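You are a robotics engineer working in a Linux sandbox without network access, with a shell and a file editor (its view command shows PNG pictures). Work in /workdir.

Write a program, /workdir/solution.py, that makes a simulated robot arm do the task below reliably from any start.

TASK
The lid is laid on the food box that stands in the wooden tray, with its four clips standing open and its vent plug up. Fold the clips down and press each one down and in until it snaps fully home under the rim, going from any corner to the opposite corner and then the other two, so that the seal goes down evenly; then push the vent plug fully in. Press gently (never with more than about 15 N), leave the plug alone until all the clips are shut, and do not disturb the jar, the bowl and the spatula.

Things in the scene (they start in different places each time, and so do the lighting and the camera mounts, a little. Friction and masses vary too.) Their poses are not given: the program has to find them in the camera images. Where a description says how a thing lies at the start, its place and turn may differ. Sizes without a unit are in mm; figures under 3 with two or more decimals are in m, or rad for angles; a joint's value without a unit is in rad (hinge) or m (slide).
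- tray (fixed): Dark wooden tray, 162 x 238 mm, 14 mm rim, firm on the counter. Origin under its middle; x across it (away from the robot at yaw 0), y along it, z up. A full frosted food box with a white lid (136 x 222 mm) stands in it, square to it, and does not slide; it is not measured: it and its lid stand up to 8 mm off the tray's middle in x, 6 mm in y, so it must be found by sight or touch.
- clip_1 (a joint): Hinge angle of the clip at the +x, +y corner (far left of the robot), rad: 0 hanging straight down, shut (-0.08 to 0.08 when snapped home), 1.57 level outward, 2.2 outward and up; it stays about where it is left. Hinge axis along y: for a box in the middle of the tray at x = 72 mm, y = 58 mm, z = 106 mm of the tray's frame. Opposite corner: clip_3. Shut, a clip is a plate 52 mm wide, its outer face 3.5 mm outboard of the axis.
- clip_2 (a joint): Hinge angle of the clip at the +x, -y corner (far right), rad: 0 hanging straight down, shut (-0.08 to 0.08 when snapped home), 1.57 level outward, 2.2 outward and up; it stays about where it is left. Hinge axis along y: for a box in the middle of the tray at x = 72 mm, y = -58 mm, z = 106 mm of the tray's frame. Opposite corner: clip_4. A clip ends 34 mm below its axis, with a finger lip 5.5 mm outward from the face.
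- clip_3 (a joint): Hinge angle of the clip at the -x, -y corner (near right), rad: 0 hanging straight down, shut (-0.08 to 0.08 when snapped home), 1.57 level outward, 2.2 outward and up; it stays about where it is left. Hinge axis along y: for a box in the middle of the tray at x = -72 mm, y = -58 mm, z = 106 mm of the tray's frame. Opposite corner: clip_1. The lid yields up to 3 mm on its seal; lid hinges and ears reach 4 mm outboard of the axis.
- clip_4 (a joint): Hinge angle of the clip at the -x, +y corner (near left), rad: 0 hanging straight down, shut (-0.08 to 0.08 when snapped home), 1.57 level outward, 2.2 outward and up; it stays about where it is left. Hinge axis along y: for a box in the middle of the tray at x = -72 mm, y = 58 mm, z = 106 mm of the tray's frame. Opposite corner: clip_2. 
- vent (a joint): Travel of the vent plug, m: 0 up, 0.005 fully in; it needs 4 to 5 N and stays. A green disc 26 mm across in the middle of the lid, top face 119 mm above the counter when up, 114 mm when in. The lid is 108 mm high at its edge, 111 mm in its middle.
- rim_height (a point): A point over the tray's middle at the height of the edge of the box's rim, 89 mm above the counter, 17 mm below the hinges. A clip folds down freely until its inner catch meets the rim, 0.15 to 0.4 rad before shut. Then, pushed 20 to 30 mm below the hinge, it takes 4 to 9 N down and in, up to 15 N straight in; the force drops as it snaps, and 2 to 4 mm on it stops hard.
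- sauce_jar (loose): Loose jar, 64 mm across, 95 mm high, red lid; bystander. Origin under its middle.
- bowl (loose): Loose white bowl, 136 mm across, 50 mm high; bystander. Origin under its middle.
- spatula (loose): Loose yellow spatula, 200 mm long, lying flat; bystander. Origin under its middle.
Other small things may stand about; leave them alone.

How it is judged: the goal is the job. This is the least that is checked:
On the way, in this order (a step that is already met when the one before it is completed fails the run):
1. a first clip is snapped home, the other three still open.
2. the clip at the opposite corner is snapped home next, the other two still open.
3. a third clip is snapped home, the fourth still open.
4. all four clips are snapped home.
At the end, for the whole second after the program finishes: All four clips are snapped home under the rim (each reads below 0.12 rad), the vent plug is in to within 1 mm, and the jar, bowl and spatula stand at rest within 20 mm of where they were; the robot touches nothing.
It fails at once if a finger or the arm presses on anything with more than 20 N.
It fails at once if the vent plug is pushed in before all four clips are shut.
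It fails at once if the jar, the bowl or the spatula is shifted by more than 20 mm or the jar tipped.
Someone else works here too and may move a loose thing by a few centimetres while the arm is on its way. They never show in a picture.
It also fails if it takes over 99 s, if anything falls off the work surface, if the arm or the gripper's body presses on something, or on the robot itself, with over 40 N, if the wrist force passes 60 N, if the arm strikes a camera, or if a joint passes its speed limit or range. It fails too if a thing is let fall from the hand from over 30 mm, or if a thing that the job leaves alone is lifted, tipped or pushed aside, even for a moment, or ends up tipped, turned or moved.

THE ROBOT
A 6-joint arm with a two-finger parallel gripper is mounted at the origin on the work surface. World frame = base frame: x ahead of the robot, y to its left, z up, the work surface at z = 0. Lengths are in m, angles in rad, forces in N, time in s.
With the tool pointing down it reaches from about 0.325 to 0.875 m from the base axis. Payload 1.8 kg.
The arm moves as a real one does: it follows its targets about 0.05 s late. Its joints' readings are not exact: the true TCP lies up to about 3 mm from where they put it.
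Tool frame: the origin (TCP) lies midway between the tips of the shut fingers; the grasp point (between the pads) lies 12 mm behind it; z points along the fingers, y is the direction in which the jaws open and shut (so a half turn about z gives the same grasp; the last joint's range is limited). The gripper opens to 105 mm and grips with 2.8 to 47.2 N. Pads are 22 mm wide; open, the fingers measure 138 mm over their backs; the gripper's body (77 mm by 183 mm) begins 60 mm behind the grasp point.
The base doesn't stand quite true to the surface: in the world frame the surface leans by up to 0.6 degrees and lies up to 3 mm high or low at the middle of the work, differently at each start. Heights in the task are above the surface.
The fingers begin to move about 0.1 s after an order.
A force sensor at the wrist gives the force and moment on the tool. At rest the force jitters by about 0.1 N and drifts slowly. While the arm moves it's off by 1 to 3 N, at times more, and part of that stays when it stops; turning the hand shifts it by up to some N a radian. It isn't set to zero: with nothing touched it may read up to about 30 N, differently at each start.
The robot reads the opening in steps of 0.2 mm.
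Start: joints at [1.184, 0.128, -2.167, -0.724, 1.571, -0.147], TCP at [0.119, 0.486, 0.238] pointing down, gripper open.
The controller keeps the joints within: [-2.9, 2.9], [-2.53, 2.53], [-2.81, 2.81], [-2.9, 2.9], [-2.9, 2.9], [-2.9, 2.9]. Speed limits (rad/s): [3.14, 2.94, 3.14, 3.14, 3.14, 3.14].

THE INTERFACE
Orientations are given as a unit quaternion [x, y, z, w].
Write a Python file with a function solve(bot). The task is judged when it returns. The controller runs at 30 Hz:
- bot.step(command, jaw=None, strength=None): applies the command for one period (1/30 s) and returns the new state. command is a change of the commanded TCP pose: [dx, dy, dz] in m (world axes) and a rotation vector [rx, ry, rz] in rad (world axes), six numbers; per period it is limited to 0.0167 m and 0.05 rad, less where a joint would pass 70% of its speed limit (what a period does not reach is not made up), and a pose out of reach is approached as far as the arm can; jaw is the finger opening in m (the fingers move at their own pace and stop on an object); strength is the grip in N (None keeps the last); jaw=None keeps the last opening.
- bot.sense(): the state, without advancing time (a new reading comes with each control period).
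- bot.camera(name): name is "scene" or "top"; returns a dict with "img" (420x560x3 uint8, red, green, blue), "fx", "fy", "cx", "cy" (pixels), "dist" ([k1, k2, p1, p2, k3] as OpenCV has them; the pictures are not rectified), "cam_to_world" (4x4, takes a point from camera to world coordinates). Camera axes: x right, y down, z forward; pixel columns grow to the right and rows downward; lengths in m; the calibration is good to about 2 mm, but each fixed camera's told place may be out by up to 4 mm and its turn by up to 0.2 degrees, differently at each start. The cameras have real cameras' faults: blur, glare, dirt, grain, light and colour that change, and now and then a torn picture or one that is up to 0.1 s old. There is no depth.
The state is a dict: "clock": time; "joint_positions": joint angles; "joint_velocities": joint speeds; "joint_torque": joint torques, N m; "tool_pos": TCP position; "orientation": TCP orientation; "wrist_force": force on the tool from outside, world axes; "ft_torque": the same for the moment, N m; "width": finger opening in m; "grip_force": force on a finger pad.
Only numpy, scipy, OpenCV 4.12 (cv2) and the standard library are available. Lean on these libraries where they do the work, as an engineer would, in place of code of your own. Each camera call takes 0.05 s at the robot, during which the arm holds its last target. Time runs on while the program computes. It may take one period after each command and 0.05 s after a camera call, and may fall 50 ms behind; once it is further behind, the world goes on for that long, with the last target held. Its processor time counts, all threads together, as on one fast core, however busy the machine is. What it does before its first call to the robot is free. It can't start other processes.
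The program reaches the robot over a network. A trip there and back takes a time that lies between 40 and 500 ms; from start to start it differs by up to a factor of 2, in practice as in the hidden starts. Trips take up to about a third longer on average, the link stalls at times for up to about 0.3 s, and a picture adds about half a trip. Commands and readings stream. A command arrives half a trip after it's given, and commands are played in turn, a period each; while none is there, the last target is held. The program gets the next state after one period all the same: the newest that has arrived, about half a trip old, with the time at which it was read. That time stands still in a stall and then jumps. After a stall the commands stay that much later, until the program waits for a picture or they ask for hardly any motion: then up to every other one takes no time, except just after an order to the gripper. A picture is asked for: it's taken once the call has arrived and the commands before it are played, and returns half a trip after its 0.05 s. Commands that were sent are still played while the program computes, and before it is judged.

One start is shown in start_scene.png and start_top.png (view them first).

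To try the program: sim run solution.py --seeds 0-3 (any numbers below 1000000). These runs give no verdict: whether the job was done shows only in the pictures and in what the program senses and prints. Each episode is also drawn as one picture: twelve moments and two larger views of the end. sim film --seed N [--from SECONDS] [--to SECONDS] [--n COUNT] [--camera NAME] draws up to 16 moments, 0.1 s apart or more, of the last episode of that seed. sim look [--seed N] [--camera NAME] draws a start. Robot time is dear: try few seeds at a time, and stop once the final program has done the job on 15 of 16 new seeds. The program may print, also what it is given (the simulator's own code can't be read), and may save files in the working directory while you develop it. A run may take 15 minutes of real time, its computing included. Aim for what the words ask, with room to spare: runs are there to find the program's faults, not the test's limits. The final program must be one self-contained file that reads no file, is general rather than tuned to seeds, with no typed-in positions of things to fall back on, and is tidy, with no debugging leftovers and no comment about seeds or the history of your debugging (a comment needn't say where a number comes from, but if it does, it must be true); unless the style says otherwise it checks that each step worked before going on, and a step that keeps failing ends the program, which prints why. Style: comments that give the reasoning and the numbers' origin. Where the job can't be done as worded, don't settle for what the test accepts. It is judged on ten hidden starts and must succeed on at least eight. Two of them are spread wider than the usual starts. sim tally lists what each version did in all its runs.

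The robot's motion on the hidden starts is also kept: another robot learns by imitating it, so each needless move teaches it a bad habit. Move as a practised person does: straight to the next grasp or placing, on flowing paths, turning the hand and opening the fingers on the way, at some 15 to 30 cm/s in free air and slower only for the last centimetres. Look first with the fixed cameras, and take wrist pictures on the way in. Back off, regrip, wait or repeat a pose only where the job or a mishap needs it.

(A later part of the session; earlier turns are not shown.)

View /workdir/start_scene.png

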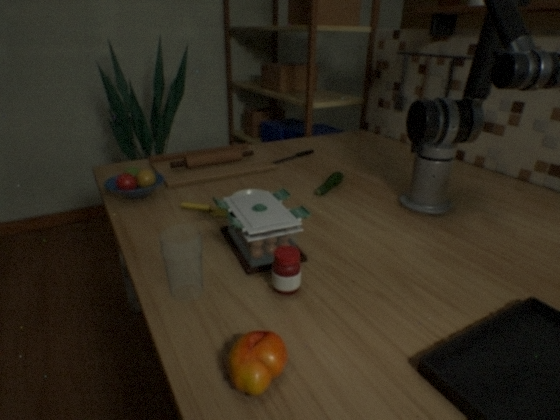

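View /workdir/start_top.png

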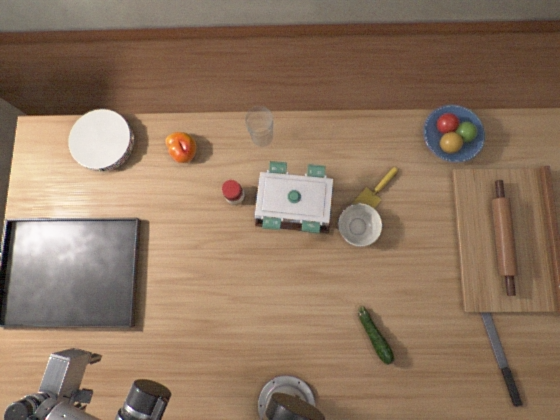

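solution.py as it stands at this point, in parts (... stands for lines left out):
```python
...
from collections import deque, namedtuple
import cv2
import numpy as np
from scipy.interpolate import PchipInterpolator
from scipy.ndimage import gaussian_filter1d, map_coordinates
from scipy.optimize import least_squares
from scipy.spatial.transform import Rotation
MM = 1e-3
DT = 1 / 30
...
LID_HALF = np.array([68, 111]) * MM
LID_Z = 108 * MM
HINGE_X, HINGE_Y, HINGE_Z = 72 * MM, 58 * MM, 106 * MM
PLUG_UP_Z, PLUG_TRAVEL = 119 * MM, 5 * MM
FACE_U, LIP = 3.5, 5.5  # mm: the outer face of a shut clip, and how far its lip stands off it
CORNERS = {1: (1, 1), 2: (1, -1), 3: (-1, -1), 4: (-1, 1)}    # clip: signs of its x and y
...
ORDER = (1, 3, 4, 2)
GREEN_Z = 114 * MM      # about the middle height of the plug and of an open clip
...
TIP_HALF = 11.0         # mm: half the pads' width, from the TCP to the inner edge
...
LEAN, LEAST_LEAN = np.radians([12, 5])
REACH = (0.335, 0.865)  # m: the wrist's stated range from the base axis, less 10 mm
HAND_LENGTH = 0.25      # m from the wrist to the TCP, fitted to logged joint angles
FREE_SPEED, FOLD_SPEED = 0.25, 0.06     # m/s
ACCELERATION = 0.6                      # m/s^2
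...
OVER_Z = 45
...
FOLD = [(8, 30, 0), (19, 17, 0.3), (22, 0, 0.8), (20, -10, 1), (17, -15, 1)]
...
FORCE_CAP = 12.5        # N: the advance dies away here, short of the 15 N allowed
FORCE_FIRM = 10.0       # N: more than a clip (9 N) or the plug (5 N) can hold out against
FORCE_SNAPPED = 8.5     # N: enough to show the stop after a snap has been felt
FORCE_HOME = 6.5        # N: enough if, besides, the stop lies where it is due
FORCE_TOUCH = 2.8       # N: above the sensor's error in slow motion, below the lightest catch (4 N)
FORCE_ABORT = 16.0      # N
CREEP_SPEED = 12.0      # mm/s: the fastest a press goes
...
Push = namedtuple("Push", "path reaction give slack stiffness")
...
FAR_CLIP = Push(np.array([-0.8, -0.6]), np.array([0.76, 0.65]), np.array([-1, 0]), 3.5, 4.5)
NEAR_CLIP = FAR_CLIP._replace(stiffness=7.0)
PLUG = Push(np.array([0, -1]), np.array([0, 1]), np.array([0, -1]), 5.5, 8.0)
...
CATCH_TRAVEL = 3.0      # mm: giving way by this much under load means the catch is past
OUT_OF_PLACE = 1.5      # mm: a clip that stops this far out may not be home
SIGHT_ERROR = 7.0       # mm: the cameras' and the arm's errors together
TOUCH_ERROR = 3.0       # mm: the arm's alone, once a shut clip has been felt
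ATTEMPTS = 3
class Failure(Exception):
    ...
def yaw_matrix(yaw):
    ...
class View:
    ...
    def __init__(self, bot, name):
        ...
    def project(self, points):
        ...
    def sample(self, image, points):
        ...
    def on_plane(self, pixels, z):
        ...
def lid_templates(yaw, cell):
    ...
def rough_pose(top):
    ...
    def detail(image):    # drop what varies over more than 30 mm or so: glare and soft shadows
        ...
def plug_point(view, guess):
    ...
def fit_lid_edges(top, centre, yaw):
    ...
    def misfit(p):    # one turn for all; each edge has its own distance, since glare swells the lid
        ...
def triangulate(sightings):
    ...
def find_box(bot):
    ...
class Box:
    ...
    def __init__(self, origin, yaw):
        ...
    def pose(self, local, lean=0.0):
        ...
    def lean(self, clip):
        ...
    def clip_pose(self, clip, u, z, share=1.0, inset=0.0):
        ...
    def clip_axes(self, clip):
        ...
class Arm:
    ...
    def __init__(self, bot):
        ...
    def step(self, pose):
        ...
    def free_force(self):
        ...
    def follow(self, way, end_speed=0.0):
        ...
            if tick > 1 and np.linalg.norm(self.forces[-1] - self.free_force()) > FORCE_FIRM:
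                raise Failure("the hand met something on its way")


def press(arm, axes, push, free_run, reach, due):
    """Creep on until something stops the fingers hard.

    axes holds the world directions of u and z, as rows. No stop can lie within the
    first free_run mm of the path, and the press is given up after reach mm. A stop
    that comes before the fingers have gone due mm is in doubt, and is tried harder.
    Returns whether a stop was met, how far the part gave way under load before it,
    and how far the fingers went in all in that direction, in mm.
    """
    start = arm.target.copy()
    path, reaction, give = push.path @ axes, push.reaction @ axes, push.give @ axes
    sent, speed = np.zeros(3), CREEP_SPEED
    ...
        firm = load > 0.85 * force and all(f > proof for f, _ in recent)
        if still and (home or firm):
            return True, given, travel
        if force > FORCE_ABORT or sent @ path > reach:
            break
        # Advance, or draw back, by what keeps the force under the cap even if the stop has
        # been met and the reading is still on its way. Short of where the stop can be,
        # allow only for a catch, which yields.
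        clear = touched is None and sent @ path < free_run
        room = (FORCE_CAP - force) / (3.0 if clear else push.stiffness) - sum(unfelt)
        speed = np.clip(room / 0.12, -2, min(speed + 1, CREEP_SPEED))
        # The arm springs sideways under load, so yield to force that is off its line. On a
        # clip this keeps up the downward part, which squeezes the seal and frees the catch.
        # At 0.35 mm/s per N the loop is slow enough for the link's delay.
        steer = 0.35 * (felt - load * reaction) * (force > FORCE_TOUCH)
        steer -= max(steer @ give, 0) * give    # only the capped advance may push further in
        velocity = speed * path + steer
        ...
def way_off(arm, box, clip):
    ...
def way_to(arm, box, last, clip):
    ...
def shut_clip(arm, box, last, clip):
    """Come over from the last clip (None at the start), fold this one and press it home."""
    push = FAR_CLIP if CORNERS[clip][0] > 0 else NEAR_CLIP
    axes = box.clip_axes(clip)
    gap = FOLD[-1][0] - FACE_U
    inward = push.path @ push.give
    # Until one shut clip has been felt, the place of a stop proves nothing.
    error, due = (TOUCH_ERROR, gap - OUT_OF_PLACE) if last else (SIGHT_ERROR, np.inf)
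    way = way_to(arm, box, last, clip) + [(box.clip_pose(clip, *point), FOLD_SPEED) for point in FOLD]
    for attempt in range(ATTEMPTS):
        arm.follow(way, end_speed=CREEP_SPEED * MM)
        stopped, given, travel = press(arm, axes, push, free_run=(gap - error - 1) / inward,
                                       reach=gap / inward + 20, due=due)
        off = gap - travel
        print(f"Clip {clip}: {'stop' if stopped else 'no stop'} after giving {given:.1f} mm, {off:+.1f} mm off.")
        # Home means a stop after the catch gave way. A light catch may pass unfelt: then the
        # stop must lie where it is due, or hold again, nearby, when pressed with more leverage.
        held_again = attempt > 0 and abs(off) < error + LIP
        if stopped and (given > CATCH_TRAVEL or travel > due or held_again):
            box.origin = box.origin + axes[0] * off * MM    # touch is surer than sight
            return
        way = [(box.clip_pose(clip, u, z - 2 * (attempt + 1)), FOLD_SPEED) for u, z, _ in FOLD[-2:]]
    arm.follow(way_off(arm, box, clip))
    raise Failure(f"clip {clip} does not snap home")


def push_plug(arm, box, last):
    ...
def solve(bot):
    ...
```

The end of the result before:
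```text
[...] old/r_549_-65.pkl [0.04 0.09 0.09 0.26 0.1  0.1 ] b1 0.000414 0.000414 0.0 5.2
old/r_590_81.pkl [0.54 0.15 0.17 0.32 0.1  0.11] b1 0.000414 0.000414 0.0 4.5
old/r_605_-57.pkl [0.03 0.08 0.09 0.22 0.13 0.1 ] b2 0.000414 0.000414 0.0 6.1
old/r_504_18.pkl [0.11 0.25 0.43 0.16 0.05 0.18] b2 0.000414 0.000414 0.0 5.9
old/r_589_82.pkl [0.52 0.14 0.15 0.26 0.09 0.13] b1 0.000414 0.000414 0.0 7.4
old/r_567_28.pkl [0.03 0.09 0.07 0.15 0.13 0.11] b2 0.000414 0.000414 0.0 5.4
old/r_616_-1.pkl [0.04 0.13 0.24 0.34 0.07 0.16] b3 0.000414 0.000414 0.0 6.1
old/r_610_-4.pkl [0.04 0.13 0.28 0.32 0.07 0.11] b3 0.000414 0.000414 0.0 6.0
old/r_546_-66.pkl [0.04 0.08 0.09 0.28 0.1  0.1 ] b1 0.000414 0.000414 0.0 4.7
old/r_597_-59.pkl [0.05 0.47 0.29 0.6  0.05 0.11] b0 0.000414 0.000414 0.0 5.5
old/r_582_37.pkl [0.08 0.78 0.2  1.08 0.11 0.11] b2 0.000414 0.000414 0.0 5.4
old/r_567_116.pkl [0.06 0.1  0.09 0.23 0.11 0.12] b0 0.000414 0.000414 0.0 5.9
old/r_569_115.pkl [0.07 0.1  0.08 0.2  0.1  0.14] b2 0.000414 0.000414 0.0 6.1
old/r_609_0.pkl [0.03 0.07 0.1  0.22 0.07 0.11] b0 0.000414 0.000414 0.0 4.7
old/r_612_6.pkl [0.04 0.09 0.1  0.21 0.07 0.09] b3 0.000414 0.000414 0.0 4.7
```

```bash
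cd /workdir; cat > var.sh <<'E'
(sed "$3" solution.py; echo "
def solve(bot):
    b=find_box(bot);b.origin=b.origin+b.axes@np.array($2)*MM;arm=Arm(bot);V=[];st=arm.step
    def step(p): st(p);V.append(arm.state['joint_velocities'][4])
    arm.step=step
    shut_clip(arm,b,None,1);print('chatter',np.abs(np.diff(V,2)).max().round(2))
") > var$1.py; echo "== $1 $2 $3"; sim run var$1.py --seeds 414-414 | grep -v -e drawn -e printed -e "1 run"
E
sh var.sh a "[0.4,0,0]" ""; sh var.sh b "[0,0,0.8]" ""; sh var.sh c "[0,0,0]" "s/strength=20/strength=45/"; sh var.sh d "[0,0,0]" "s/jaw=0.0,/jaw=0.003,/"
```

```text
== a [0.4,0,0] 
seed 414: stopped at 8.92 s: joint 5 passed its speed limit (8.92 s, 0.06 s of it while the program computed)
  peaks (forces smoothed over 0.04 s; joint_speed as a share of its limit): {'wrist_N': 28.98, 'joint_speed': 2.45}
    Clip 1: no stop after giving -2.2 mm, +9.2 mm off.
== b [0,0,0.8] 
seed 414: stopped at 8.38 s: joint 5 passed its speed limit (8.38 s, 0.06 s of it while the program computed)
  peaks (forces smoothed over 0.04 s; joint_speed as a share of its limit): {'wrist_N': 26.42, 'joint_speed': 1.97}
    Clip 1: no stop after giving -0.4 mm, +7.4 mm off.
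== c [0,0,0] s/strength=20/strength=45/
seed 414: stopped at 10.06 s: the program stopped with an error, or used up its computing time (10.06 s, 0.06 s of it while the program computed)
  peaks (forces smoothed over 0.04 s; joint_speed as a share of its limit): {'wrist_N': 59.11, 'joint_speed': 1.07}
    Traceback (most recent call last):
      File "/workdir/varc.py", line 475, in solve
        shut_clip(arm,b,None,1);print('chatter',np.abs(np.diff(V,2)).max().round(2))
        ~~~~~~~~~^^^^^^^^^^^^^^
      File "/workdir/varc.py", line 437, in shut_clip
        raise Failure(f"clip {clip} does not snap home")
    program.Failure: clip 1 does not snap home
    Clip 1: no stop after giving -0.8 mm, +8.1 mm off.
    Clip 1: no stop after giving 0.0 mm, +16.8 mm off.
    Clip 1: no stop after giving 0.0 mm, +16.1 mm off.
== d [0,0,0] s/jaw=0.0,/jaw=0.003,/
seed 414: stopped at 8.96 s: joint 5 passed its speed limit (8.96 s, 0.06 s of it while the program computed)
  peaks (forces smoothed over 0.04 s; joint_speed as a share of its limit): {'wrist_N': 54.26, 'joint_speed': 1.43}
    Clip 1: no stop after giving -1.2 mm, +8.5 mm off.
```

```bash
cd /workdir; sh var.sh e "[14,0,0]" "s/reach=gap \/ inward + 20/reach=16/; s/^ATTEMPTS = 3/ATTEMPTS = 1/; s/    raise Failure(f\"clip.*/    pass/; s/    arm.follow(way_off(arm, box, clip))/    pass/; s/^FOLD = .*/FOLD = [(8, 40, 0),(40,30,0.3),(40,0,.8),(35,-10,1),(32,-15,1)]/; s/HINGE_X + (max.*/0.1/"; sh var.sh f "[0,0,3.5]" ""; sh var.sh g "[-4,0,0]" ""; sh var.sh h "[0,0,0]" "s/np.radians(\[12, 5\])/np.radians([7, 5])/";  sh var.sh i "[0,5,0]" ""
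```

```text
== e [14,0,0] s/reach=gap \/ inward + 20/reach=16/; s/^ATTEMPTS = 3/ATTEMPTS = 1/; s/    raise Failure(f"clip.*/    pass/; s/    arm.follow(way_off(arm, box, clip))/    pass/; s/^FOLD = .*/FOLD = [(8, 40, 0),(40,30,0.3),(40,0,.8),(35,-10,1),(32,-15,1)]/; s/HINGE_X + (max.*/0.1/
seed 414: ran (9.84 s, 0.06 s of it while the program computed)
  peaks (forces smoothed over 0.04 s; joint_speed as a share of its limit): {'wrist_N': 2.29, 'joint_speed': 0.23}
    Clip 1: no stop after giving 0.0 mm, +17.8 mm off.
    chatter 0.05
== f [0,0,3.5] 
seed 414: stopped at 8.61 s: joint 5 passed its speed limit (8.61 s, 0.06 s of it while the program computed)
  peaks (forces smoothed over 0.04 s; joint_speed as a share of its limit): {'wrist_N': 29.96, 'joint_speed': 2.12}
    Clip 1: no stop after giving -0.6 mm, +8.5 mm off.
    Clip 1: no stop after giving 0.0 mm, +15.7 mm off.
== g [-4,0,0] 
seed 414: ran (11.97 s, 0.06 s of it while the program computed)
  peaks (forces smoothed over 0.04 s; joint_speed as a share of its limit): {'wrist_N': 10.46, 'joint_speed': 0.22}
    Clip 1: stop after giving 5.8 mm, +0.9 mm off.
    chatter 0.05
== h [0,0,0] s/np.radians(\[12, 5\])/np.radians([7, 5])/
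seed 414: ran (12.81 s, 0.06 s of it while the program computed)
  peaks (forces smoothed over 0.04 s; joint_speed as a share of its limit): {'wrist_N': 10.15, 'joint_speed': 0.22}
    Clip 1: stop after giving 6.1 mm, -3.1 mm off.
    chatter 0.05
== i [0,5,0] 
seed 414: stopped at 8.73 s: joint 5 passed its speed limit (8.73 s, 0.06 s of it while the program computed)
  peaks (forces smoothed over 0.04 s; joint_speed as a share of its limit): {'wrist_N': 37.62, 'joint_speed': 1.15}
    Clip 1: no stop after giving -1.4 mm, +8.0 mm off.
```

```bash
cd /workdir; (cat solution.py; cat <<'E'
def solve(bot):
    b=find_box(bot);o=b.origin.copy();b.origin=o+b.axes@np.array([-4,0,0])*MM;arm=Arm(bot);st=arm.step
    shut_clip(arm,b,None,1);arm.follow(way_off(arm,b,1)+[(b.clip_pose(1,-12,50,0),.2)]);b.origin=o
    def step(p):
        st(p);t=arm.state
        if t['tool_pos'][2]<.09: print(round(t['clock'],2),((t['tool_pos']-o)@b.axes*1e3).round(1),t['wrist_force'].round(1),t['joint_positions'][2].round(3),t['joint_velocities'][4].round(2),round(t['grip_force'],1))
    arm.step=step
    arm.follow([(b.clip_pose(1,*p),FOLD_SPEED) for p in FOLD],.012)
    print(press(arm,b.clip_axes(1),FAR_CLIP,6.9,15,np.inf))
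E
) > varj.py; sim run varj.py --seeds 414-414 | awk 'NR<5||NR%2'
```

```text
seed 414: ran (16.84 s, 0.06 s of it while the program computed)
  peaks (forces smoothed over 0.04 s; joint_speed as a share of its limit): {'wrist_N': 10.29, 'joint_speed': 0.23}
  printed:
    Clip 1: stop after giving 5.8 mm, +0.9 mm off.
    13.75 [100.3  58.1  89.1] [ 3.8 -0.3  5.4] -1.539 -0.0 0.0
    13.82 [99.2 58.3 88. ] [ 3.6 -0.5  5.5] -1.544 -0.0 0.0
    13.88 [98.1 58.5 86.9] [ 3.8 -0.9  5.4] -1.548 -0.0 0.0
    13.95 [97.3 58.6 86.1] [ 3.9 -0.8  5.4] -1.551 -0.0 0.0
    14.02 [96.7 58.6 85.5] [ 3.7 -0.8  5.5] -1.553 -0.0 0.0
    14.07 [96.2 58.7 85. ] [ 3.9 -0.8  5.4] -1.555 -0.0 0.0
    14.15 [95.3 58.8 84.1] [ 3.7 -0.4  5.5] -1.559 0.0 0.0
    14.22 [94.5 58.9 83.3] [ 3.5 -0.5  5.4] -1.562 0.0 0.0
    14.28 [93.8 58.9 82.8] [ 3.6 -0.8  5.3] -1.564 0.0 0.0
    14.35 [93.6 59.  83.3] [ 3.2 -0.9  5.1] -1.566 -0.0 0.0
    14.42 [93.8 58.9 84.1] [ 3.7 -0.9  5.2] -1.566 -0.0 0.0
    14.48 [94.1 58.9 84.8] [ 4.  -0.8  5.3] -1.566 -0.0 0.0
    14.55 [94.1 58.9 85. ] [ 3.9 -0.8  5.6] -1.568 -0.0 0.0
    14.62 [93.5 59.  84.6] [ 3.9 -0.6  5.7] -1.57 0.0 0.0
    14.68 [92.9 59.1 84.2] [ 3.7 -0.7  5.8] -1.572 0.0 0.0
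    14.75 [92.4 59.1 83.9] [ 3.7 -0.7  5.5] -1.574 -0.0 0.0
    14.82 [92.1 59.2 83.7] [ 3.7 -0.8  5.5] -1.575 0.0 0.0
    14.88 [91.9 59.2 83.5] [ 3.6 -0.8  5.5] -1.576 0.0 0.0
    14.95 [91.5 59.2 83.2] [ 3.5 -0.8  5.6] -1.578 0.0 0.0
    15.02 [91.1 59.3 82.9] [ 3.6 -0.7  5.3] -1.58 0.0 0.0
    15.07 [90.7 59.4 82.6] [ 3.6 -0.9  5.4] -1.582 0.0 0.0
    15.15 [90.3 59.4 82.3] [ 3.6 -0.8  5.4] -1.583 0.0 0.0
    15.22 [90.  59.5 82.1] [ 3.8 -0.7  5.3] -1.585 0.0 0.0
    15.28 [89.6 59.5 81.8] [ 3.5 -0.8  5.4] -1.586 -0.0 0.0
seed 414 drawn, picture: /workdir/pics/film_101_414.png
```

```bash
cd /workdir; python3 - <<'E'
s=open('solution.py').read()
def r(a,b):
    global s
    assert a in s,a
    s=s.replace(a,b)
r('''        # allow only for a catch, which yields.
        clear = touched is None and sent @ path < free_run
        room = (FORCE_CAP - force) / (3.0 if clear else push.stiffness) - sum(unfelt)
''','''        # allow only for a catch, which yields (3 N/mm). The change is spread over 6 mm:
        # a sudden halt makes the arm rebound, and the fingers lose the clip.
        caution = 1 if touched is not None else np.clip(1 + (sent @ path - free_run) / 6, 0, 1)
        room = (FORCE_CAP - force) * (caution / push.stiffness + (1 - caution) / 3) - sum(unfelt)
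''')
open('solution.py','w').write(s)
E
for o in "0,0,0" "0,0,3" "2,0,0" "-1.5,0,-2"; do sh var.sh a "[$o]" ""; done
```

```text
== a [0,0,0] 
seed 414: ran (12.27 s, 0.06 s of it while the program computed)
  peaks (forces smoothed over 0.04 s; joint_speed as a share of its limit): {'wrist_N': 10.47, 'joint_speed': 0.22}
    Clip 1: stop after giving 6.2 mm, -3.2 mm off.
    chatter 0.04
== a [0,0,3] 
seed 414: ran (12.44 s, 0.06 s of it while the program computed)
  peaks (forces smoothed over 0.04 s; joint_speed as a share of its limit): {'wrist_N': 10.68, 'joint_speed': 0.22}
    Clip 1: stop after giving 5.5 mm, -3.2 mm off.
    chatter 0.04
== a [2,0,0] 
seed 414: ran (13.27 s, 0.06 s of it while the program computed)
  peaks (forces smoothed over 0.04 s; joint_speed as a share of its limit): {'wrist_N': 10.61, 'joint_speed': 0.22}
    Clip 1: stop after giving 6.5 mm, -5.2 mm off.
    chatter 0.04
== a [-1.5,0,-2] 
seed 414: ran (12.21 s, 0.06 s of it while the program computed)
  peaks (forces smoothed over 0.04 s; joint_speed as a share of its limit): {'wrist_N': 11.37, 'joint_speed': 0.22}
    Clip 1: stop after giving 6.3 mm, -1.6 mm off.
    chatter 0.04
```

```bash
cd /workdir; (sim run solution.py --seeds 414-414; sim run solution.py --seeds 500-515) > final.txt; grep -v -e drawn -e printed final.txt | sed "s/  peaks.*limit)://; s/ stop after giving/ /; s/^ *//; s/, 0.0. s of it[^)]*//" | tr '\n' ' ' | sed 's/seed /\nseed /g'; echo
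python3 - <<'E'
import re,cv2,numpy as np
fs=re.findall(r'picture: (\S+)',open('/workdir/final.txt').read())[1:]
ims=[cv2.resize(cv2.imread(f)[835:1010,780:1020],None,fx=2,fy=2,interpolation=cv2.INTER_CUBIC) for f in fs]
cv2.imwrite('/workdir/pics/ends.png',np.vstack([np.hstack(ims[r*4:r*4+4]) for r in range(4)]))
E
```

View /workdir/pics/ends.png

```text

seed 414: ran (38.56 s) {'wrist_N': 13.98, 'joint_speed': 0.49} Clip 1:  6.2 mm, -3.2 mm off. Clip 3:  5.7 mm, -0.6 mm off. Clip 4:  3.8 mm, -0.6 mm off. Clip 2:  5.6 mm, -1.6 mm off. Plug:  5.0 mm. Done: four clips shut and the plug in. 1 run 
seed 500: ran (39.32 s) {'wrist_N': 10.27, 'joint_speed': 0.44} Clip 1:  6.0 mm, -2.2 mm off. Clip 3:  5.8 mm, -1.0 mm off. Clip 4:  4.1 mm, -0.3 mm off. Clip 2:  5.5 mm, -1.4 mm off. Plug:  5.1 mm. Done: four clips shut and the plug in. 
seed 501: ran (38.65 s) {'wrist_N': 12.03, 'joint_speed': 0.56} Clip 1:  5.6 mm, +1.5 mm off. Clip 3:  5.3 mm, -0.6 mm off. Clip 4:  3.9 mm, -0.5 mm off. Clip 2:  5.2 mm, -1.6 mm off. Plug:  5.1 mm. Done: four clips shut and the plug in. 
seed 502: stopped at 8.74 s: the force at the wrist passed 60 N (8.74 s) {'wrist_N': 72.17, 'joint_speed': 0.57} Clip 1: no  -0.4 mm, +8.4 mm off. 
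seed 503: ran (38.98 s) {'wrist_N': 10.29, 'joint_speed': 0.51} Clip 1:  5.9 mm, +1.3 mm off. Clip 3:  5.6 mm, -0.7 mm off. Clip 4:  4.2 mm, -0.4 mm off. Clip 2:  5.4 mm, -1.6 mm off. Plug:  5.1 mm. Done: four clips shut and the plug in. 
seed 504: ran (40.28 s) {'wrist_N': 11.81, 'joint_speed': 0.62} Clip 1:  6.5 mm, -0.3 mm off. Clip 3:  5.9 mm, -0.6 mm off. Clip 4:  0.4 mm, -0.7 mm off. Clip 2:  4.8 mm, -1.6 mm off. Plug:  5.1 mm. Done: four clips shut and the plug in. 
seed 505: ran (40.09 s) {'wrist_N': 13.71, 'joint_speed': 0.65} Clip 1:  5.8 mm, -2.3 mm off. Clip 3:  5.2 mm, -0.1 mm off. Clip 4:  3.9 mm, -0.8 mm off. Clip 2:  5.4 mm, -1.7 mm off. Plug:  5.1 mm. Done: four clips shut and the plug in. 
seed 506: ran (39.06 s) {'wrist_N': 10.87, 'joint_speed': 0.45} Clip 1:  6.7 mm, -0.8 mm off. Clip 3:  6.3 mm, -1.2 mm off. Clip 4:  3.8 mm, -0.1 mm off. Clip 2:  5.9 mm, -1.1 mm off. Plug:  5.1 mm. Done: four clips shut and the plug in. 
seed 507: ran (38.49 s) {'wrist_N': 10.58, 'joint_speed': 0.42} Clip 1:  5.5 mm, -0.9 mm off. Clip 3:  5.5 mm, -0.5 mm off. Clip 4:  4.0 mm, -0.6 mm off. Clip 2:  5.0 mm, -1.6 mm off. Plug:  5.1 mm. Done: four clips shut and the plug in. 
seed 508: ran (38.04 s) {'wrist_N': 10.79, 'joint_speed': 0.47} Clip 1:  4.9 mm, +4.4 mm off. Clip 3:  5.3 mm, -0.7 mm off. Clip 4:  3.9 mm, -0.5 mm off. Clip 2:  5.1 mm, -1.5 mm off. Plug:  5.1 mm. Done: four clips shut and the plug in. 
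seed 509: ran (38.1 s) {'wrist_N': 11.34, 'joint_speed': 0.52} Clip 1:  5.8 mm, +3.3 mm off. Clip 3:  6.3 mm, -0.4 mm off. Clip 4:  5.0 mm, -0.9 mm off. Clip 2:  5.1 mm, -2.1 mm off. Plug:  5.0 mm. Done: four clips shut and the plug in. 
seed 510: ran (38.79 s) {'wrist_N': 10.22, 'joint_speed': 0.49} Clip 1:  5.9 mm, +0.7 mm off. Clip 3:  5.2 mm, -1.2 mm off. Clip 4:  3.5 mm, +0.1 mm off. Clip 2:  5.1 mm, -0.9 mm off. Plug:  5.1 mm. Done: four clips shut and the plug in. 
seed 511: ran (38.13 s) {'wrist_N': 11.12, 'joint_speed': 0.45} Clip 1:  5.2 mm, +3.5 mm off. Clip 3:  5.6 mm, -0.1 mm off. Clip 4:  4.4 mm, -1.0 mm off. Clip 2:  5.2 mm, -1.9 mm off. Plug:  5.1 mm. Done: four clips shut and the plug in. 
seed 512: ran (38.85 s) {'wrist_N': 17.31, 'joint_speed': 0.57} Clip 1:  6.2 mm, +0.4 mm off. Clip 3:  5.8 mm, -1.0 mm off. Clip 4:  4.1 mm, -0.1 mm off. Clip 2:  5.6 mm, -1.2 mm off. Plug:  5.1 mm. Done: four clips shut and the plug in. 
seed 513: ran (38.58 s) {'wrist_N': 10.44, 'joint_speed': 0.51} Clip 1:  5.8 mm, +0.8 mm off. Clip 3:  5.6 mm, -0.8 mm off. Clip 4:  4.1 mm, -0.2 mm off. Clip 2:  5.1 mm, -0.9 mm off. Plug:  5.0 mm. Done: four clips shut and the plug in. 
seed 514: ran (38.79 s) {'wrist_N': 10.98, 'joint_speed': 0.46} Clip 1:  6.2 mm, -1.3 mm off. Clip 3:  5.8 mm, -1.2 mm off. Clip 4:  3.9 mm, -0.1 mm off. Clip 2:  5.7 mm, -1.2 mm off. Plug:  5.1 mm. Done: four clips shut and the plug in. 
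seed 515: ran (38.76 s) {'wrist_N': 12.38, 'joint_speed': 0.53} Clip 1:  6.1 mm, -3.7 mm off. Clip 3:  5.5 mm, -0.9 mm off. Clip 4:  4.0 mm, -0.2 mm off. Clip 2:  5.1 mm, -1.0 mm off. Plug:  5.1 mm. Done: four clips shut and the plug in. 16 run
```

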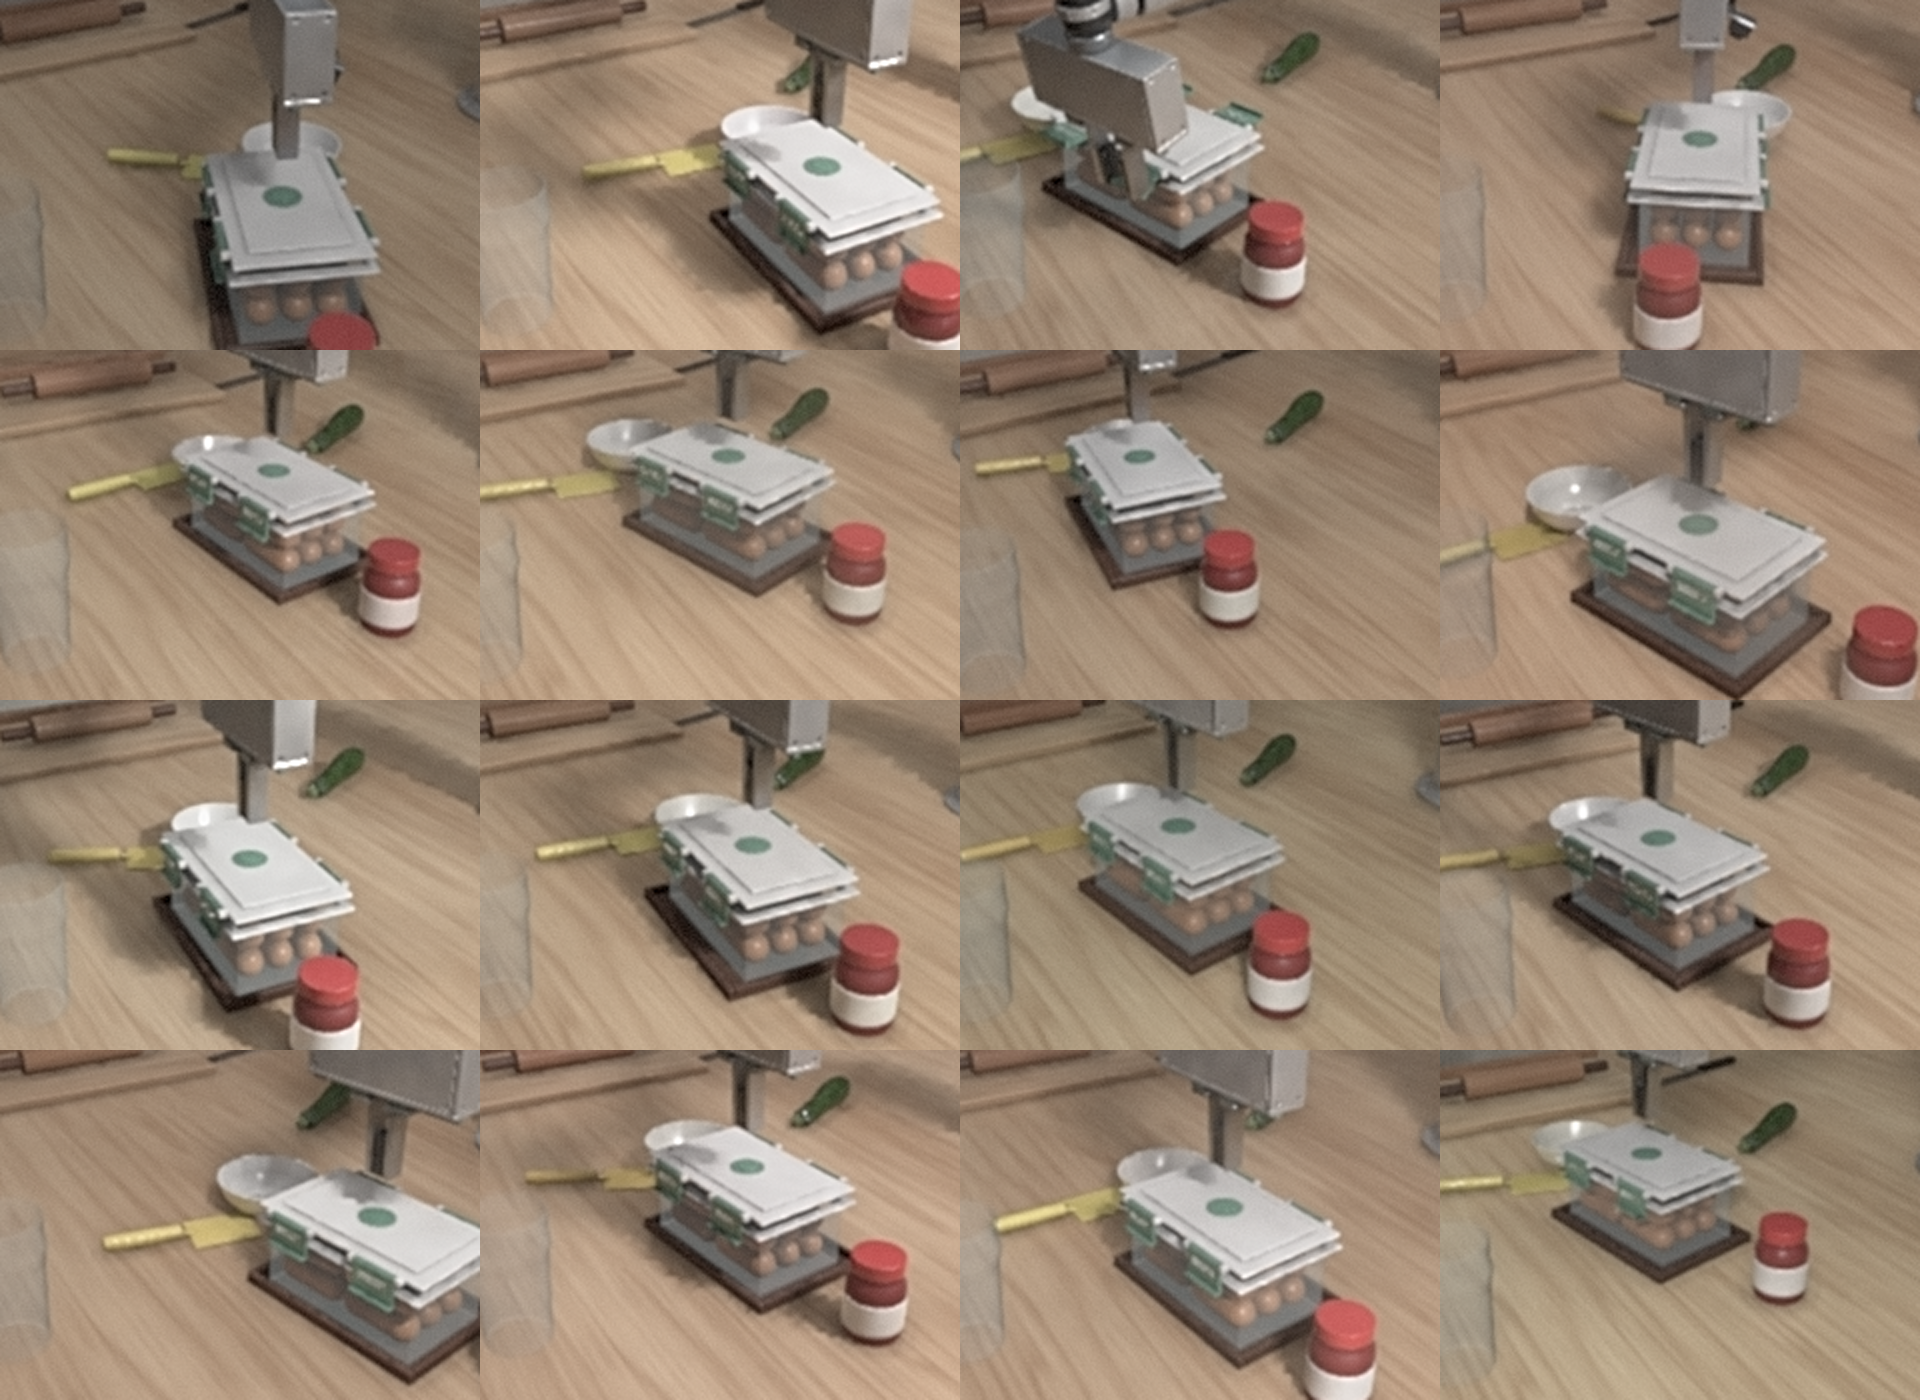

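```bash
cd /workdir; cp solution.py sol_1516b.py; cat solution.py > dev.py; cat >> dev.py <<'E'

_step=Arm.step;_fb=find_box;B=[]
def step(s,pose):
    _step(s,pose);b=B[0];t=s.state;e=lambda P:((P-b.origin)@b.axes*1e3-[82.76,58,103.7]).round(1)
    if t['tool_pos'][2]<.1: print(round(t['clock'],2),e(s.target[:3]),e(t['tool_pos']),(t['wrist_force']@b.axes).round(1),(t['ft_torque']@b.axes).round(2),t['joint_velocities'][3:].round(2),round(t['width']*1e3,1),round(t['grip_force'],1))
Arm.step=step
def find_box(bot):
    b=_fb(bot);B.append(b);print(b.origin,np.degrees(b.yaw),b.lean(1));return b
E
sim run dev.py --seeds 502-502 | cut -c1-150; sim film --seed 502 --from 7.2 --to 8.7 --n 6
```

```text
seed 502: stopped at 8.74 s: the force at the wrist passed 60 N (8.74 s, 0.06 s of it while the program computed)
  peaks (forces smoothed over 0.04 s; joint_speed as a share of its limit): {'wrist_N': 72.17, 'joint_speed': 0.57}
  printed:
    [ 0.62108702 -0.00470315 -0.00077942] 17.525606500346466 0.20943951023931956
    6.53 [ 15.4   0.  -16.2] [21.8  0.3 -3.5] [  3.9 -13.8   1.5] [-0.29 -0.29 -0.09] [ 0.24 -0.05  0.02] 0.4 0.4
    6.56 [ 15.1   0.  -16.4] [21.5  0.3 -5.1] [  3.7 -13.7   1.1] [-0.29 -0.22 -0.08] [ 0.14 -0.04  0.01] 0.4 0.5
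    6.59 [ 14.8   0.  -16.6] [21.2  0.3 -6.9] [  2.9 -14.3   1.1] [-0.29 -0.1  -0.06] [ 0.   -0.02  0.  ] 0.4 0.5
    6.62 [ 14.6   0.  -16.8] [20.6  0.4 -8.7] [  2.2 -14.5   0.6] [-0.33 -0.04 -0.06] [-0.   -0.01 -0.  ] 0.4 0.5
    6.66 [ 14.5   0.  -16.8] [20.4  0.4 -9.8] [  2.5 -14.6   1.3] [-0.33 -0.08 -0.06] [-0.01 -0.   -0.  ] 0.4 0.5
    6.69 [ 14.4   0.  -16.9] [ 20.1   0.5 -10.7] [  2.6 -14.7   1. ] [-0.36 -0.06 -0.05] [-0.12 -0.   -0.  ] 0.4 0.5
    6.72 [ 14.3   0.  -17. ] [ 19.6   0.6 -11.5] [  2.8 -14.7   1.3] [-0.41 -0.1  -0.03] [-0.16 -0.   -0.  ] 0.4 0.5
    6.76 [ 14.2   0.  -17.1] [ 19.    0.7 -12.4] [  2.9 -14.8   1.1] [-0.42 -0.21 -0.04] [-0.1  0.  -0. ] 0.4 0.5
    6.79 [ 14.    0.  -17.3] [ 18.4   0.9 -13.2] [  3.3 -14.9   1.1] [-0.38 -0.27 -0.05] [-0.06 -0.    0.  ] 0.4 0.4
    6.83 [ 13.8   0.  -17.4] [ 17.8   1.1 -13.9] [  3.3 -14.8   0.6] [-0.39 -0.27 -0.05] [-0.06 -0.   -0.  ] 0.4 0.4
    6.86 [ 13.5   0.  -17.6] [ 17.3   1.2 -14.6] [  3.2 -14.9   0.8] [-0.38 -0.27 -0.05] [-0.06 -0.   -0.  ] 0.4 0.4
    6.89 [ 13.3   0.  -17.8] [ 16.8   1.3 -15.1] [  3.  -14.9   0.4] [-0.39 -0.26 -0.05] [-0.06 -0.    0.  ] 0.4 0.4
    6.92 [ 13.   0. -18.] [ 16.3   1.5 -15.7] [  3.4 -14.6   0.6] [-0.4  -0.25 -0.04] [-0.05 -0.    0.  ] 0.4 0.4
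    6.96 [ 12.8   0.  -18.2] [ 15.9   1.6 -16.3] [  3.4 -15.2   0.6] [-0.41 -0.24 -0.04] [-0.05  0.   -0.  ] 0.4 0.4
    6.99 [ 12.6   0.  -18.3] [ 15.4   1.7 -16.8] [  3.2 -14.8   0.4] [-0.41 -0.24 -0.05] [-0.03 -0.   -0.  ] 0.4 0.4
    7.02 [ 12.4   0.  -18.4] [ 15.2   1.8 -17.1] [  3.  -14.9   0.6] [-0.42 -0.23 -0.04] [-0.02  0.   -0.  ] 0.4 0.4
    7.06 [ 12.3   0.  -18.5] [ 14.9   1.9 -17.4] [  3.  -14.8   0.7] [-0.41 -0.23 -0.04] [-0.02 -0.    0.  ] 0.4 0.4
    7.09 [ 12.2   0.  -18.6] [ 14.8   1.9 -17.5] [  3.1 -15.    0.8] [-0.42 -0.22 -0.04] [-0.03  0.    0.  ] 0.4 0.5
    7.12 [ 12.    0.  -18.7] [ 14.7   1.9 -17.7] [  3.  -15.2   0.9] [-0.44 -0.22 -0.03] [-0.02 -0.   -0.  ] 0.4 0.5
    7.16 [ 11.9   0.  -18.8] [ 14.5   2.  -17.9] [  3.1 -15.2   1. ] [-0.44 -0.21 -0.04] [-0.03  0.   -0.01] 0.4 0.5
    7.19 [ 11.7   0.  -19. ] [ 14.3   2.1 -18.2] [  2.9 -15.3   1. ] [-0.45 -0.21 -0.03] [-0.03  0.   -0.01] 0.4 0.5
    7.22 [ 11.5   0.  -19.1] [ 14.    2.1 -18.5] [  2.8 -15.3   1. ] [-0.45 -0.21 -0.03] [-0.03  0.   -0.01] 0.4 0.5
    7.26 [ 11.3   0.  -19.3] [ 13.7   2.2 -18.8] [  2.9 -15.    1.1] [-0.45 -0.19 -0.04] [-0.03 -0.   -0.01] 0.4 0.5
    7.28 [ 11.1   0.  -19.4] [ 13.5   2.3 -19.1] [  2.6 -15.4   1.1] [-0.46 -0.18 -0.03] [-0.03 -0.   -0.01] 0.4 0.6
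    7.33 [ 10.9   0.  -19.5] [ 13.    2.4 -19.6] [  2.5 -15.2   1. ] [-0.47 -0.16 -0.02] [-0.03  0.   -0.01] 0.4 0.6
    7.36 [ 10.8   0.  -19.6] [ 12.7   2.5 -19.9] [  2.6 -15.2   0.9] [-0.47 -0.16 -0.03] [-0.02  0.   -0.01] 0.4 0.6
    7.39 [ 10.6   0.  -19.8] [ 12.5   2.5 -20.2] [  2.6 -15.2   1. ] [-0.46 -0.15 -0.03] [-0.02 -0.   -0.  ] 0.4 0.6
    7.42 [ 10.5   0.  -19.9] [ 12.3   2.6 -20.4] [  2.6 -15.2   0.9] [-0.47 -0.15 -0.02] [-0.02  0.   -0.01] 0.4 0.6
    7.46 [ 10.3   0.  -20. ] [ 12.2   2.6 -20.4] [  2.8 -15.1   0.8] [-0.44 -0.21 -0.05] [-0.02  0.   -0.  ] 0.4 0.5
    7.49 [ 10.2   0.  -20.1] [ 12.1   2.7 -20.2] [  3.  -14.6   0.3] [-0.36 -0.24 -0.06] [-0.02  0.   -0.  ] 0.4 0.3
    7.53 [ 10.    0.  -20.3] [ 12.1   2.7 -20. ] [  3.  -14.3   0. ] [-0.32 -0.22 -0.07] [-0.01  0.   -0.  ] 0.4 0.1
    7.56 [  9.8   0.  -20.4] [ 11.9   2.7 -19.8] [  2.8 -14.3  -0.1] [-0.3  -0.19 -0.07] [-0.02  0.   -0.01] 0.4 0.0
    7.59 [  9.6   0.  -20.5] [ 11.8   2.8 -19.6] [  3.  -14.   -0.2] [-0.3  -0.2  -0.07] [-0.02  0.   -0.  ] 0.4 0.0
    7.62 [  9.4   0.  -20.7] [ 11.7   2.8 -19.4] [  2.8 -14.1  -0.1] [-0.3  -0.2  -0.08] [-0.02  0.   -0.  ] 0.4 0.0
    7.66 [  9.3   0.  -20.8] [ 11.6   2.8 -19.3] [  2.7 -14.1  -0.1] [-0.32 -0.22 -0.06] [-0.02  0.   -0.  ] 0.4 0.1
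    7.69 [  9.1   0.  -20.9] [ 11.6   2.9 -19.2] [  2.8 -14.   -0.2] [-0.29 -0.19 -0.07] [-0.03 -0.   -0.  ] 0.4 0.0
    7.72 [  8.9   0.  -21. ] [ 11.5   2.7 -19.1] [  3.7 -14.7   0.5] [-0.37 -0.32 -0.06] [-0.01  0.   -0.  ] 0.4 0.3
    7.76 [  8.8   0.  -21.2] [ 11.4   2.4 -19.1] [  2.7 -13.9  -0. ] [-0.24 -0.19 -0.08] [-0.03 -0.    0.  ] 0.4 0.0
    7.79 [  8.6   0.  -21.3] [ 11.2   1.9 -19.1] [  4.4 -15.7   0.6] [-0.5  -0.46 -0.05] [ 0.    0.01 -0.01] 0.4 0.7
    7.83 [  8.4   0.  -21.4] [ 11.1   1.5 -19.1] [  3.  -13.7  -0.5] [-0.24 -0.21 -0.09] [-0.04 -0.    0.  ] 0.4 0.0
    7.86 [  8.2  -0.  -21.6] [ 10.9   1.1 -19.1] [  9.3 -18.3  -0.3] [-1.08 -1.47  0.03] [ 0.02  0.   -0.05] 0.4 3.4
    7.89 [  8.2  -0.  -21.6] [ 11.1   0.7 -18.9] [  2.2 -11.2  -0.6] [ 0.03 -0.16 -0.15] [-0.12 -0.01 -0.01] 0.4 0.0
    7.92 [  8.1  -0.  -21.7] [ 11.5   0.1 -18.4] [ 11.6 -27.6  13.2] [-1.55 -1.61  0.04] [ 0.21  0.08 -0.21] 0.4 4.9
    7.96 [  8.2  -0.1 -21.6] [ 11.8   0.2 -18. ] [ 9.5 14.2 -1.8] [ 2.51 -0.84 -0.69] [-0.11 -0.54 -0.02] 0.4 0.0
    7.99 [  8.2  -0.  -21.6] [ 11.9  -0.4 -17.7] [ 16.6 -30.4  13.9] [-1.9  -2.4   0.03] [ 0.27  0.04 -0.28] 0.4 7.1
    8.03 [  8.3   0.1 -21.6] [ 12.1   0.4 -17.6] [13.2 20.  -4.8] [ 3.15 -1.19 -0.83] [-0.09 -0.49  0.03] 0.4 0.0
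    8.06 [  8.4   0.2 -21.6] [ 11.9  -0.8 -17.5] [ 25.8 -30.1   1.2] [-2.98 -4.27  0.32] [ 0.15  0.   -0.2 ] 0.4 10.9
    Clip 1: no stop after giving -0.4 mm, +8.4 mm off.
    8.09 [  9.    0.2 -21. ] [ 11.9   0.2 -17.6] [14.1 17.5 -6.8] [ 2.85 -1.31 -0.78] [-0.08 -0.35  0.01] 0.4 0.0
    8.12 [  9.8   0.2 -20.1] [ 11.6  -0.9 -17.6] [ 25.8 -25.3  -0.9] [-2.3  -4.18  0.18] [ 0.04 -0.15 -0.2 ] 0.4 10.4
    8.16 [ 11.    0.1 -19. ] [ 11.5  -0.2 -17.8] [ 8.  -8.3 -6. ] [ 0.47 -0.75 -0.17] [-0.08  0.16  0.07] 0.4 1.2
    8.19 [ 12.3   0.1 -17.8] [ 11.5  -0.8 -17.8] [ 25.9 -30.5  -5.9] [-2.7  -3.75  0.39] [-0.1  -0.4  -0.01] 0.4 8.6
    8.22 [ 13.8   0.1 -16.4] [ 11.2  -0.6 -18. ] [  7.9 -14.1  -4.1] [-0.25 -0.6   0.01] [-0.01  0.15  0.1 ] 0.4 0.0
    8.26 [ 15.4   0.1 -15.1] [ 11.1  -0.8 -18.1] [ 21.5 -27.8  -3.2] [-2.43 -3.31  0.39] [-0.19 -0.4   0.2 ] 0.4 8.6
    8.29 [ 17.    0.1 -13.9] [ 11.   -0.9 -18.1] [  7.  -16.6  -5.7] [-0.46 -0.57  0.08] [-0.04  0.11  0.12] 0.4 0.0
    8.32 [ 18.3   0.  -12.9] [ 11.1  -0.7 -18.1] [ 15.1 -16.6  -2.5] [-1.36 -2.6   0.09] [-0.27 -0.54  0.07] 0.4 7.6
    8.36 [ 19.3   0.  -12.3] [ 11.   -1.3 -18.1] [  3.  -21.5  -0.8] [-0.94 -0.15  0.15] [0.07 0.29 0.08] 0.4 0.0
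    8.39 [ 19.8   0.  -12.1] [ 11.1  -1.  -18.1] [  7.8 -10.7   0.2] [-0.7  -1.79 -0.  ] [-0.3  -0.66  0.15] 0.4 6.1
    8.43 [ 20.   0. -12.] [ 11.4  -0.9 -17.9] [ -1.8 -18.3  11. ] [ 1.23 -1.07 -0.71] [0.04 1.14 0.15] 0.4 13.0
    8.46 [ 19.8   0.  -12.4] [ 11.2  -1.1 -18.1] [11.6 -5.2  1. ] [-0.08 -1.94 -0.1 ] [-0.27 -0.6   0.03] 0.4 6.1
    8.49 [ 19.1   0.  -13.5] [ 11.1  -0.9 -18.1] [ -1.2 -19.7  13.4] [ 1.13 -0.43 -0.66] [ 0.21  1.06 -0.06] 0.4 10.5
    8.53 [ 18.4   0.  -14.8] [ 10.8  -1.2 -18.2] [ 3.5 -6.9  2.6] [ 0.41 -0.28 -0.26] [ 0.04 -0.48  0.  ] 0.4 1.0
    8.56 [ 17.7  -0.  -16. ] [ 11.4  -0.7 -17.5] [ -2.6 -30.8  14.3] [-0.78  0.02 -0.17] [0.36 1.33 0.04] 0.4 6.6
    8.59 [ 17.  -0. -17.] [ 12.2  -1.9 -16.1] [  3.1 -12.5   2.7] [-0.02 -0.16 -0.15] [ 0.11 -0.16  0.01] 0.4 0.0
    8.62 [ 16.9  -0.1 -16.9] [ 13.9  -1.5 -14.3] [ 12.9 -32.5  12. ] [-1.74 -1.87  0.08] [0.43 0.81 0.  ] 0.4 9.1
    8.66 [ 16.9  -0.1 -17. ] [ 15.7  -2.3 -12.2] [16.   7.5 -2.4] [ 2.03 -1.58 -0.61] [ 0.19 -0.67 -0.03] 0.4 0.0
seed 502 drawn, picture: /workdir/pics/film_123_502.png
1 run
picture: /workdir/pics/part_1_502.png
```

```bash
cd /workdir; cat > var.sh <<'E'
# src seed offset sed
n=v$$; (sed "$4" $1; echo "
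def solve(bot):
    b=find_box(bot);b.origin=b.origin+b.axes@np.array([$3])*MM;arm=Arm(bot);V=[];Z=[];st=arm.step
    def step(p):
        st(p);V.append(arm.state['joint_velocities'][4]);Z.append(arm.state['tool_pos'][2]*1e3)
        if len(V)>3 and abs(V[-1]-V[-2])>.3: raise Failure('CHATTER')
    arm.step=step
    try: shut_clip(arm,b,None,1)
    except Failure as e: print(e)
    print('ch',np.abs(np.diff(V,2)).max().round(2),'rise',(Z-np.minimum.accumulate(Z)).max().round(1))
") > $n.py; echo "$2 [$3] $4 =>" $(sim run $n.py --seeds $2-$2 | grep -v -e drawn -e printed -e "1 run" -e ^seed| sed 's/peaks.*limit)://'); rm $n.py
E
for o in -2,0,0 2,0,0 0,0,3 0,0,-3; do sh var.sh solution.py 502 $o "" & done; wait
sh var.sh solution.py 502 0,0,0 "s/\[12, 5\]/[7, 5]/" &
sh var.sh solution.py 502 0,0,0 "s/\[12, 5\]/[18, 5]/" & wait
```

```text
502 [-2,0,0]  => {'wrist_N': 12.18, 'joint_speed': 0.23} Clip 1: stop after giving 6.3 mm, -3.4 mm off. ch 0.06 rise 2.4
502 [0,0,3]  => {'wrist_N': 11.98, 'joint_speed': 0.23} Clip 1: stop after giving 5.8 mm, -5.3 mm off. ch 0.06 rise 2.4
502 [2,0,0]  => {'wrist_N': 12.0, 'joint_speed': 0.23} Clip 1: stop after giving 6.7 mm, -7.5 mm off. ch 0.06 rise 2.4
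502 [0,0,-3]  => {'wrist_N': 13.42, 'joint_speed': 0.23} Clip 1: stop after giving 7.2 mm, -5.5 mm off. ch 0.06 rise 2.4
502 [0,0,0] s/\[12, 5\]/[7, 5]/ => {'wrist_N': 11.78, 'joint_speed': 0.23} Clip 1: stop after giving 6.5 mm, -5.3 mm off. ch 0.07 rise 2.4
502 [0,0,0] s/\[12, 5\]/[18, 5]/ => {'wrist_N': 13.05, 'joint_speed': 0.23} Clip 1: stop after giving 6.4 mm, -5.5 mm off. ch 0.07 rise 2.4
```

```bash
cd /workdir; python3 - <<'E'
s=open('solution.py').read()
def r(a,b):
    global s
    assert a in s,a
    s=s.replace(a,b)
r('''        # allow only for a catch, which yields (3 N/mm). The change is spread over 6 mm:
''','''        # allow only for a catch, which yields (2 N/mm). The change is spread over 6 mm:
''')
r("(1 - caution) / 3)","(1 - caution) / 2)")
r('''        stopped, given, travel = press(arm, axes, push, free_run=(gap - error - 1) / inward,
                                       reach=gap / inward + 20, due=due)
''','''        # On the far side the shoulder reverses during the creep and lifts the fingers; if they
        # are slow then, they graze the loose clip and can chatter. The arm is soft there, and
        # an open clip's catch comes before its stop, so keep the pace until the catch is felt.
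        brisk = push is FAR_CLIP and attempt == 0
        clear = gap + error if brisk else gap - error - 1
        stopped, given, travel = press(arm, axes, push, free_run=clear / inward,
                                       reach=gap / inward + 20, due=due)
''')
r('''axes holds the world directions of u and z, as rows. No stop can lie within the
    first free_run mm of the path, and the press''','''axes holds the world directions of u and z, as rows. No stop is expected unannounced
    in the first free_run mm of the path, and the press''')
r('''and the press is given up after reach mm. A stop
    that comes before the fingers have gone due mm is in doubt, and is tried harder.''','''and the press is given up after reach mm.
    A stop that comes before the fingers have gone due mm is in doubt, and is tried harder.''')
open('solution.py','w').write(s)
v=open('var.sh').read()
v=v.replace("Z.append(arm.state['tool_pos'][2]*1e3)","Z.append(np.r_[(arm.state['tool_pos']-o)@b.axes*1e3-[82.76,58,103.7],arm.state['clock']])").replace("V=[];Z=[];","V=[];Z=[];o=b.origin.copy();")
v=v.replace(",'rise',(Z-np.minimum.accumulate(Z)).max().round(1))",",end=' ')\n    Z=np.array(Z);Z=Z[np.r_[True,np.diff(Z[:,3])>0]];Z=Z[(Z[:,2]<-8)&(Z[:,0]>Z[-1,0]+7.5)];D=Z[3:]-Z[:-3];print('closing',((-.87*D[:,0]-.5*D[:,2])/D[:,3])[::2].round().astype(int))")
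open('var.sh','w').write(v)
E
sh var.sh sol_1516b.py 502 0,0,0 "" & sh var.sh solution.py 502 0,0,0 "" & sh var.sh solution.py 414 0,0,0 "" &  sh var.sh solution.py 414 -9,0,2 "" & wait
```

```text
414 [-9,0,2]  => {'wrist_N': 10.8, 'joint_speed': 0.22} Clip 1: stop after giving 4.4 mm, +6.0 mm off. ch 0.05 closing [27 33 27]
502 [0,0,0]  => {'wrist_N': 23.48, 'joint_speed': 0.45} CHATTER ch 0.71 closing [22]
502 [0,0,0]  => {'wrist_N': 11.78, 'joint_speed': 0.23} Clip 1: stop after giving 6.5 mm, -5.5 mm off. ch 0.06 closing [22 27 26 22 21 20 18 17 16 16 11 3 2 6 10 12 12 12 12]
414 [0,0,0]  => {'wrist_N': 10.73, 'joint_speed': 0.22} Clip 1: stop after giving 6.4 mm, -3.2 mm off. ch 0.04 closing [30 35 28 22 21 20 18 16 16 16 11 4 4 6 9]
```

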